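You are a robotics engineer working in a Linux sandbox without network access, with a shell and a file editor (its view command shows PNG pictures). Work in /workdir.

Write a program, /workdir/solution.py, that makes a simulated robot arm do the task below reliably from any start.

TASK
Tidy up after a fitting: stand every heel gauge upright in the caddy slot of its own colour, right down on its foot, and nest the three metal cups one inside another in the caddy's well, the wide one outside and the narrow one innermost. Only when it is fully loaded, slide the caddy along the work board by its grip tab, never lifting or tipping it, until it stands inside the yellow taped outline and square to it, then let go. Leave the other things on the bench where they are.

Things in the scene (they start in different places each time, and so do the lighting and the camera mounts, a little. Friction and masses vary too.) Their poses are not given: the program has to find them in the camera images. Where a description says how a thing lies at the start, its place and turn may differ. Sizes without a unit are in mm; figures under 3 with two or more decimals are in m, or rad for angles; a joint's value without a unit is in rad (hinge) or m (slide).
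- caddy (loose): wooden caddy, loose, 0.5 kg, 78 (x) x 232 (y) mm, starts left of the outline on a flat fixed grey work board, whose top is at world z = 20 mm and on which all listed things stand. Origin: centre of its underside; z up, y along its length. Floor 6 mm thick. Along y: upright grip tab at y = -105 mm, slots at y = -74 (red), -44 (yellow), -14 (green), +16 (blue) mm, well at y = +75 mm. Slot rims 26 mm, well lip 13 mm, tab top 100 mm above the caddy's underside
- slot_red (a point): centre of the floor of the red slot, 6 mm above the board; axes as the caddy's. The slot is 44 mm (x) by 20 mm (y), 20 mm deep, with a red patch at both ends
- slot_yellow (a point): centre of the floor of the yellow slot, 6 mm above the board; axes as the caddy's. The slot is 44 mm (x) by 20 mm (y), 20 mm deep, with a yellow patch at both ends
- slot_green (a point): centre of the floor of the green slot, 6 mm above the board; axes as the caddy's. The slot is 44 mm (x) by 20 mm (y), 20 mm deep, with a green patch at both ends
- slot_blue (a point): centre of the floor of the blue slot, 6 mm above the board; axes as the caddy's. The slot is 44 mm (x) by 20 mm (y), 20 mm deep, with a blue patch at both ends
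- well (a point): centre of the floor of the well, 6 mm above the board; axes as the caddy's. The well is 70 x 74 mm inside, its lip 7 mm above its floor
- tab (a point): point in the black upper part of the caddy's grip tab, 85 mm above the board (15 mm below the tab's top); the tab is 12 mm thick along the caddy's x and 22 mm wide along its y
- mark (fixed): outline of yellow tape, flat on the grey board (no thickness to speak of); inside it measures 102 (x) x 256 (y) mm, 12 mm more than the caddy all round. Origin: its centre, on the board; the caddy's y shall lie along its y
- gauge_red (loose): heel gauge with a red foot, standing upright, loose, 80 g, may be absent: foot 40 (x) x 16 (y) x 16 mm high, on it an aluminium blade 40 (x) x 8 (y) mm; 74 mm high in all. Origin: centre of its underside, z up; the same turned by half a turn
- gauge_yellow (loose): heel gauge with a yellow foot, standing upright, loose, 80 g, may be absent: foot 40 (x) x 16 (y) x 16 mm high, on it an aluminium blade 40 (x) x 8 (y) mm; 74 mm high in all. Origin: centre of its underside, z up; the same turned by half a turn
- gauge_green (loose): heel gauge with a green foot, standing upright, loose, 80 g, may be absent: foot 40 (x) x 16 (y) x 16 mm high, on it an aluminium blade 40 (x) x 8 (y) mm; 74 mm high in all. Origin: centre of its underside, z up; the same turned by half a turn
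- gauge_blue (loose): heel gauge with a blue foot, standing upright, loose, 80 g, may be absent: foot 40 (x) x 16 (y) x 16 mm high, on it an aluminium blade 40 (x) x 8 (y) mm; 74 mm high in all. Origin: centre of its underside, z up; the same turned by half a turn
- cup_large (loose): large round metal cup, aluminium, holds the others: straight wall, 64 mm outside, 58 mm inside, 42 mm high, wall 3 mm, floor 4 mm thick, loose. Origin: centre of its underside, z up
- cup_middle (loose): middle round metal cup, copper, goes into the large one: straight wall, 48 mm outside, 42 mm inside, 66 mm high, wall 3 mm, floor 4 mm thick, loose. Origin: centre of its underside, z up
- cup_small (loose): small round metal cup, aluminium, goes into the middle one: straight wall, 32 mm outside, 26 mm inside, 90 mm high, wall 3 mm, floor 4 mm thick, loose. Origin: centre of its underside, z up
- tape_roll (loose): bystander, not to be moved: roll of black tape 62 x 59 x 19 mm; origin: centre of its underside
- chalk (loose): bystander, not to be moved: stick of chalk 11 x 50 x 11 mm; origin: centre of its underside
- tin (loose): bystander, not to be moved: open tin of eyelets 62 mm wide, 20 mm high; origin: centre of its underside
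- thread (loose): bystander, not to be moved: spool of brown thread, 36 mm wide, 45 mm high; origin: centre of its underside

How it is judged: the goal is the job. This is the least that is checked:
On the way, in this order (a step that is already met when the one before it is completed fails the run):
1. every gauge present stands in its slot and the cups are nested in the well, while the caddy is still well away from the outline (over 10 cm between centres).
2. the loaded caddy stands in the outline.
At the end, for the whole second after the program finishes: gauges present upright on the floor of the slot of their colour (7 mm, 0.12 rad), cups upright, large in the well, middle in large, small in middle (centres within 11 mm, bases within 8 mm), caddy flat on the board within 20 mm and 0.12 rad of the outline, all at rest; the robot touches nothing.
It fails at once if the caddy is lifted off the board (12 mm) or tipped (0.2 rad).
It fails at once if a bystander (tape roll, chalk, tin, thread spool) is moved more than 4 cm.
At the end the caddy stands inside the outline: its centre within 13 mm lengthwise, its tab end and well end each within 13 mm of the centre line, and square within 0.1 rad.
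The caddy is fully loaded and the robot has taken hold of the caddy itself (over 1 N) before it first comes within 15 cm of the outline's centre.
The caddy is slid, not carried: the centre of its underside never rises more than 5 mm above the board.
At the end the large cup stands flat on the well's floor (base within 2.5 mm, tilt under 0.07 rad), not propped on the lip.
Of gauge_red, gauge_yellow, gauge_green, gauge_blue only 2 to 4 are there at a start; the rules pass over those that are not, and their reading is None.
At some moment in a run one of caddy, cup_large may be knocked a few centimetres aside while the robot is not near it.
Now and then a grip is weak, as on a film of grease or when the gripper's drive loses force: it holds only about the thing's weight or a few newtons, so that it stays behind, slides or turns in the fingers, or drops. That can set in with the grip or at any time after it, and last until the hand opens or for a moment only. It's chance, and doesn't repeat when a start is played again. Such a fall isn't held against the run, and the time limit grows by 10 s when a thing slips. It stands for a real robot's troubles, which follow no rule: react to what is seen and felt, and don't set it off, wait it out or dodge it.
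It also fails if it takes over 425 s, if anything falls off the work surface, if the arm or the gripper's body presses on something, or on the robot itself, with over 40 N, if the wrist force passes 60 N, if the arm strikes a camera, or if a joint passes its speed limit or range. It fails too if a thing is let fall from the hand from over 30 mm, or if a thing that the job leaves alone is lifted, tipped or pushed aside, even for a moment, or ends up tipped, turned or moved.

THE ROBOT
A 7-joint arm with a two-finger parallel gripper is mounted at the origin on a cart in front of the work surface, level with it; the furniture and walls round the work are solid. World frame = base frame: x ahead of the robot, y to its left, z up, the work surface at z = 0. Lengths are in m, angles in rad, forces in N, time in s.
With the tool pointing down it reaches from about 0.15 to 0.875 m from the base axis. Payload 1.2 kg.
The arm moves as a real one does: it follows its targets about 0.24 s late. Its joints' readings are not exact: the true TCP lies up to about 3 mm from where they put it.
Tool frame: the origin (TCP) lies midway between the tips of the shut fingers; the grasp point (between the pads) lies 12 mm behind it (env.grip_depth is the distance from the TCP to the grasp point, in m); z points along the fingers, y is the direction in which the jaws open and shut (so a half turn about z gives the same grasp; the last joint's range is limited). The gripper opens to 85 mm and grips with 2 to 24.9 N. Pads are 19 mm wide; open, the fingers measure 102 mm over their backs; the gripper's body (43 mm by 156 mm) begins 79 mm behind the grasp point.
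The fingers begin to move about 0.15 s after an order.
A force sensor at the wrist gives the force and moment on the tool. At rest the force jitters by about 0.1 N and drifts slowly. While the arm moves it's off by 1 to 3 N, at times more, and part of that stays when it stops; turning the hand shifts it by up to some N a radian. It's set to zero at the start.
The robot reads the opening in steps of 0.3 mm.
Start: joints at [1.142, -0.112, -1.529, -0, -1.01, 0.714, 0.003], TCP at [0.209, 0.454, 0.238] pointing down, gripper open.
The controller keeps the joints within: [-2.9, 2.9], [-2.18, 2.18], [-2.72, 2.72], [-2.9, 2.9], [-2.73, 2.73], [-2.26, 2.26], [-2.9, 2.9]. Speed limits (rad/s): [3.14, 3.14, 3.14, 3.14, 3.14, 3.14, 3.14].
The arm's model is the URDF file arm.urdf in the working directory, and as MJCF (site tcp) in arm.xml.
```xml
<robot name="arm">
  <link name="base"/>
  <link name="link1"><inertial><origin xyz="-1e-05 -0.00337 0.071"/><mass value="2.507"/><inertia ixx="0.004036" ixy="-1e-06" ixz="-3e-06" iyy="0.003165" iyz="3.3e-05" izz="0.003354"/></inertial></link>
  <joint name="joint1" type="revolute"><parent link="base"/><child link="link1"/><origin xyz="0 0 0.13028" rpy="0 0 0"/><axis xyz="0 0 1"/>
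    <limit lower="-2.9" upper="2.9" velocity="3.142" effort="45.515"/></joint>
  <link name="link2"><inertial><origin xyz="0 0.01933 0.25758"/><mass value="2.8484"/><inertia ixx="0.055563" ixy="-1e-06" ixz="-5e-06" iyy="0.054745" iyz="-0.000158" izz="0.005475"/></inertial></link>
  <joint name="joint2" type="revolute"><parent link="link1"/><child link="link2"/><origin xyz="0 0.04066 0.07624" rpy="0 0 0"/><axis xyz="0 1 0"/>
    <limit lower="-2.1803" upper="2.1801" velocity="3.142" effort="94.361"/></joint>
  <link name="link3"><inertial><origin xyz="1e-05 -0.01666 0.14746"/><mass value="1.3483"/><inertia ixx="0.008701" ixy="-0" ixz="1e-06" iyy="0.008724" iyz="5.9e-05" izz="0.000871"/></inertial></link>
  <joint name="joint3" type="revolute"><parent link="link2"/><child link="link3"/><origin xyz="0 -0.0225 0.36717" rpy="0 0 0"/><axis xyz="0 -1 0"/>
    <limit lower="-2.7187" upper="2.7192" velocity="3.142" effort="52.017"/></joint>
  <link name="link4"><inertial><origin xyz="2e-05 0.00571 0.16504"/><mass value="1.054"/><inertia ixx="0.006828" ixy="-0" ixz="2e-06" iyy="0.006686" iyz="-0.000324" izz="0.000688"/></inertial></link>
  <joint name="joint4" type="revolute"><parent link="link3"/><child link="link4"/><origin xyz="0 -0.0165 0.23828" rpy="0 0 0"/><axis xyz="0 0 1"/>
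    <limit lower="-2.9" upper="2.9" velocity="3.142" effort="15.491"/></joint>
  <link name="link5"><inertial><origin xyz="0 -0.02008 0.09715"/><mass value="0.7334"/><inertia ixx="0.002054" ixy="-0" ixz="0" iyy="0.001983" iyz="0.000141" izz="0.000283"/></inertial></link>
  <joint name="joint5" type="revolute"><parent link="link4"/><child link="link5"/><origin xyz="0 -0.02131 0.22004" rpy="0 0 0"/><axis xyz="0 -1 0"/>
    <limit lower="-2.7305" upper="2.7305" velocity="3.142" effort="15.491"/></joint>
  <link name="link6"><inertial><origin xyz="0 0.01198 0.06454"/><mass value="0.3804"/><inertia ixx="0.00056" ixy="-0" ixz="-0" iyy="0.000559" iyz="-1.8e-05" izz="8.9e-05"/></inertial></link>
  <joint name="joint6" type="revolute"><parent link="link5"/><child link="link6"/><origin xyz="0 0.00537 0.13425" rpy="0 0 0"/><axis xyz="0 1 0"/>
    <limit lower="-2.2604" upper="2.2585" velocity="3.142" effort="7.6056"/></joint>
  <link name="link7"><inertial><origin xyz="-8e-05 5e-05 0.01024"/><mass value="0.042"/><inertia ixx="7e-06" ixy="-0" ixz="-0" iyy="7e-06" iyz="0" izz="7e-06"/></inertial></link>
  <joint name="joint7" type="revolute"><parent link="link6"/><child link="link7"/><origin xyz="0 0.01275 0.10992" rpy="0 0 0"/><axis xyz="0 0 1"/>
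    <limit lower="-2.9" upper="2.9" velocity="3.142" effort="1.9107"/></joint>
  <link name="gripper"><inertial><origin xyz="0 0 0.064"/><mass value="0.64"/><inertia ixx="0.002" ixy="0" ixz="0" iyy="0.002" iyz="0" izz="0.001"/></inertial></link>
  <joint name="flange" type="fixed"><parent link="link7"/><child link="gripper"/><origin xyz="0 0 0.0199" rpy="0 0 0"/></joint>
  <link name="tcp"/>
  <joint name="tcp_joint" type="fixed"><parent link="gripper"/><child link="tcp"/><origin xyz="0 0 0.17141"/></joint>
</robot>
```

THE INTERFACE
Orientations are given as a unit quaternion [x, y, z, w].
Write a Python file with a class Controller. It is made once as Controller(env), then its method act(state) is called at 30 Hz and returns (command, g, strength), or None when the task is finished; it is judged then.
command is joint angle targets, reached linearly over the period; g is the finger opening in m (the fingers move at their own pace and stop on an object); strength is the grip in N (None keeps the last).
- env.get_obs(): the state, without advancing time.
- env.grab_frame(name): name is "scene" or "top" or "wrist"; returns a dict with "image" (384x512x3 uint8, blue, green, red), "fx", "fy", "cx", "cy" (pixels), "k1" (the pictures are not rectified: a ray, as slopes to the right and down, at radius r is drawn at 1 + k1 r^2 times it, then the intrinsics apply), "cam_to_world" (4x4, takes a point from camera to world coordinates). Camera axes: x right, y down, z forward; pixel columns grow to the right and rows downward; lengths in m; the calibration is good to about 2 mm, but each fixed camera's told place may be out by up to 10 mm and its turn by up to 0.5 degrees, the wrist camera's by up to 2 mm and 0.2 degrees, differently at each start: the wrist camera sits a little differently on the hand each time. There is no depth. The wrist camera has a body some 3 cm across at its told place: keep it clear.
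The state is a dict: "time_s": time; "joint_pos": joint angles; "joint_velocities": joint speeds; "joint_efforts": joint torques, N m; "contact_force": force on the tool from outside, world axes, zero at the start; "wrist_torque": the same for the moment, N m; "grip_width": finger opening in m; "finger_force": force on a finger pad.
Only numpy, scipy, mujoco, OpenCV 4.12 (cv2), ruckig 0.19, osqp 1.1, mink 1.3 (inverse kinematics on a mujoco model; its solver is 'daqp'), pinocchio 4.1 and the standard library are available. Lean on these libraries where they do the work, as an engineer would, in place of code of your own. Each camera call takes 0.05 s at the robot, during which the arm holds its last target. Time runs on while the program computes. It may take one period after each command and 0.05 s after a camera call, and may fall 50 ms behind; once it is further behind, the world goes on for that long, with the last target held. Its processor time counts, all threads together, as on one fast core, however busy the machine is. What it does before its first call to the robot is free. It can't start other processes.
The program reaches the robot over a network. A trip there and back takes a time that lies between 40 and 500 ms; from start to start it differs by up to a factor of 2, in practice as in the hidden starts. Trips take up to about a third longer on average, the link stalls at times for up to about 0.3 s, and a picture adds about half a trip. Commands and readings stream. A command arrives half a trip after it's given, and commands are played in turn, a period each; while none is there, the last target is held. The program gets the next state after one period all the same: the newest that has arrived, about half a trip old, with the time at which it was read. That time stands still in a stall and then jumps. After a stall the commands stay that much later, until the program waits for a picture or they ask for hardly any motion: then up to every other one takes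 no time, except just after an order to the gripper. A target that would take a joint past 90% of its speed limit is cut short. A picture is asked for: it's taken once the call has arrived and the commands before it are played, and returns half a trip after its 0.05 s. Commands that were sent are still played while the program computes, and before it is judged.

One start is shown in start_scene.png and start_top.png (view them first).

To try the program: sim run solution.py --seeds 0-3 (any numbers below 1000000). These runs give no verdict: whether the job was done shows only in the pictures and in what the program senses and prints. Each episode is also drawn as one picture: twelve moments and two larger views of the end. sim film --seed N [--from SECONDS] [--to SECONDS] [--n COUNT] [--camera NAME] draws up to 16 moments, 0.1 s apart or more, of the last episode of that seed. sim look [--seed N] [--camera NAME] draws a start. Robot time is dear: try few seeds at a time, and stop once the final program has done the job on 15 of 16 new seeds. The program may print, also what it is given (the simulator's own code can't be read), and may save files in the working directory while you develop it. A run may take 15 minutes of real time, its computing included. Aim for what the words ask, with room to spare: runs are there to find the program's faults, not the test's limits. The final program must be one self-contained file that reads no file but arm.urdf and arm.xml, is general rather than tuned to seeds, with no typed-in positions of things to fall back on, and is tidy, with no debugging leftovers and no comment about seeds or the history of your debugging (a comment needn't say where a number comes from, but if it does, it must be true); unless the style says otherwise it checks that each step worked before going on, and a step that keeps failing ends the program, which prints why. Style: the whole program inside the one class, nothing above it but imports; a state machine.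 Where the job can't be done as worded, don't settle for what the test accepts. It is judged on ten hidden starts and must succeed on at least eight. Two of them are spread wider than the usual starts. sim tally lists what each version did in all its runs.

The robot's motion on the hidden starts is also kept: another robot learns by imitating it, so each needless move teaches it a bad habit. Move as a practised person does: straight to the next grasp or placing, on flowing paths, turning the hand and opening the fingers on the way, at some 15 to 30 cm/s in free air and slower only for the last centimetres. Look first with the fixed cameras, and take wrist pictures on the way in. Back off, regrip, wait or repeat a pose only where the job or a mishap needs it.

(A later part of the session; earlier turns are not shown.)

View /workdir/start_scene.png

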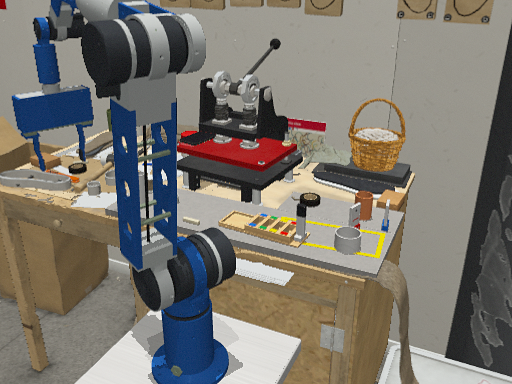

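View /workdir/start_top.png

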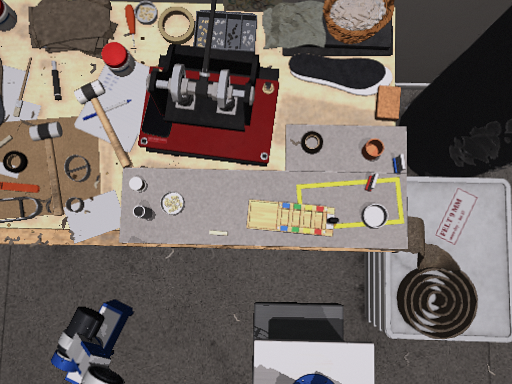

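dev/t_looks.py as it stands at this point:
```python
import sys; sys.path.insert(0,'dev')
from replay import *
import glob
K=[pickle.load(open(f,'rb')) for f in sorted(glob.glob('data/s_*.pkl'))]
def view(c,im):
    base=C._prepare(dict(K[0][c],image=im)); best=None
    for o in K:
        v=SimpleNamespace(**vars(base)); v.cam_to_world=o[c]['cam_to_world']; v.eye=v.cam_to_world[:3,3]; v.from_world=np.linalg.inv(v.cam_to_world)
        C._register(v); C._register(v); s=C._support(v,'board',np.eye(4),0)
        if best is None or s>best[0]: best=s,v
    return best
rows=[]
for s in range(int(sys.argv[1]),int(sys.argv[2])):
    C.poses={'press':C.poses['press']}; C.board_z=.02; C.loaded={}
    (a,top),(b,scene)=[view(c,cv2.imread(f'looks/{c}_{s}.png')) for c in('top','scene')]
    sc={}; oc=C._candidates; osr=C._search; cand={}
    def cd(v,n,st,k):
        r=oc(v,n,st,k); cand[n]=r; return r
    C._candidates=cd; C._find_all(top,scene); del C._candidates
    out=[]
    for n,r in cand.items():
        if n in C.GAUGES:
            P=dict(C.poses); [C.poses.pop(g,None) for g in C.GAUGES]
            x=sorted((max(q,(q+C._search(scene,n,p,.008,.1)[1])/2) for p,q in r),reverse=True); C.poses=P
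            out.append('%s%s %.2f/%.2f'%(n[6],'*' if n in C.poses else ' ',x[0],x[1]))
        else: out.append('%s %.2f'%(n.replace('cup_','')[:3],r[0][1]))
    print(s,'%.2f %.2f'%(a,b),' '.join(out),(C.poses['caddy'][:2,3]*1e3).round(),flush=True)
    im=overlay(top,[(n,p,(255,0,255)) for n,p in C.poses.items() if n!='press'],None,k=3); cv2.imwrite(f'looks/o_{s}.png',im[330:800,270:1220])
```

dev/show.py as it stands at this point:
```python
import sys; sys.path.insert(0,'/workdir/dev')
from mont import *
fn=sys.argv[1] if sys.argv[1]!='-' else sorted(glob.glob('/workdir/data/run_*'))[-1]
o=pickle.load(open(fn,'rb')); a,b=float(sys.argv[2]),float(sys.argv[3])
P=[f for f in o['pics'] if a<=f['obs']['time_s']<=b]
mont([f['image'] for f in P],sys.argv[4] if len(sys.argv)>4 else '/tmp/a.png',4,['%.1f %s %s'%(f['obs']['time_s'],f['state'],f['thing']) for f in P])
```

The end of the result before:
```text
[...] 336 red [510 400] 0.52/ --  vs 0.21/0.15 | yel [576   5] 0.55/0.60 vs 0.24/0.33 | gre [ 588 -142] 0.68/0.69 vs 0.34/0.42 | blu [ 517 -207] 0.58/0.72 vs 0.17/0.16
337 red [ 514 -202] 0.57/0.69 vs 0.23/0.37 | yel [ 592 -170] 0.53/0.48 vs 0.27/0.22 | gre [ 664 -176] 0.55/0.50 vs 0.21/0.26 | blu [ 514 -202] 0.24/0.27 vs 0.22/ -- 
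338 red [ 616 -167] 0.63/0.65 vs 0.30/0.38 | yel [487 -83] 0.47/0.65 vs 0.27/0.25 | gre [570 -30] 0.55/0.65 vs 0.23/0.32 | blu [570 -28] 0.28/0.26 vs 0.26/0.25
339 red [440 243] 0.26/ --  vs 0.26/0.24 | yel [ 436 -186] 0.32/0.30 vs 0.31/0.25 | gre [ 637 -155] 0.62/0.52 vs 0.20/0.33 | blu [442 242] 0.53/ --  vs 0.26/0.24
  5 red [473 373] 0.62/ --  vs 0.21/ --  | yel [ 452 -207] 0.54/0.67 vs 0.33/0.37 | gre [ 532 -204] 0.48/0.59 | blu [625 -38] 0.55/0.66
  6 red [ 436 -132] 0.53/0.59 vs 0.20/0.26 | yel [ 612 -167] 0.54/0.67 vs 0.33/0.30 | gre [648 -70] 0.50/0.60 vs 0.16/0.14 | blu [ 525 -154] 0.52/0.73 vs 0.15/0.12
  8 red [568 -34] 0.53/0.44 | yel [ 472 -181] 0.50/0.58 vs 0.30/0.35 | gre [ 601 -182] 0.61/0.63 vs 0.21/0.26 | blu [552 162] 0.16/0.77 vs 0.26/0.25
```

```bash
cd /workdir && python -c "
import cv2,numpy as np
ims=[]
for s in (307,339,324,305):
    a=cv2.imread(f'looks/o_{s}.png'); b=cv2.resize(cv2.imread(f'looks/top_{s}.png'),None,fx=3,fy=3,interpolation=cv2.INTER_CUBIC)[330:800,270:1220]; cv2.putText(a,str(s),(10,30),0,1,(255,0,255),2); ims.append(np.hstack([a,b]))
cv2.imwrite('/tmp/a.png',np.vstack(ims))"
```

View /tmp/a.png

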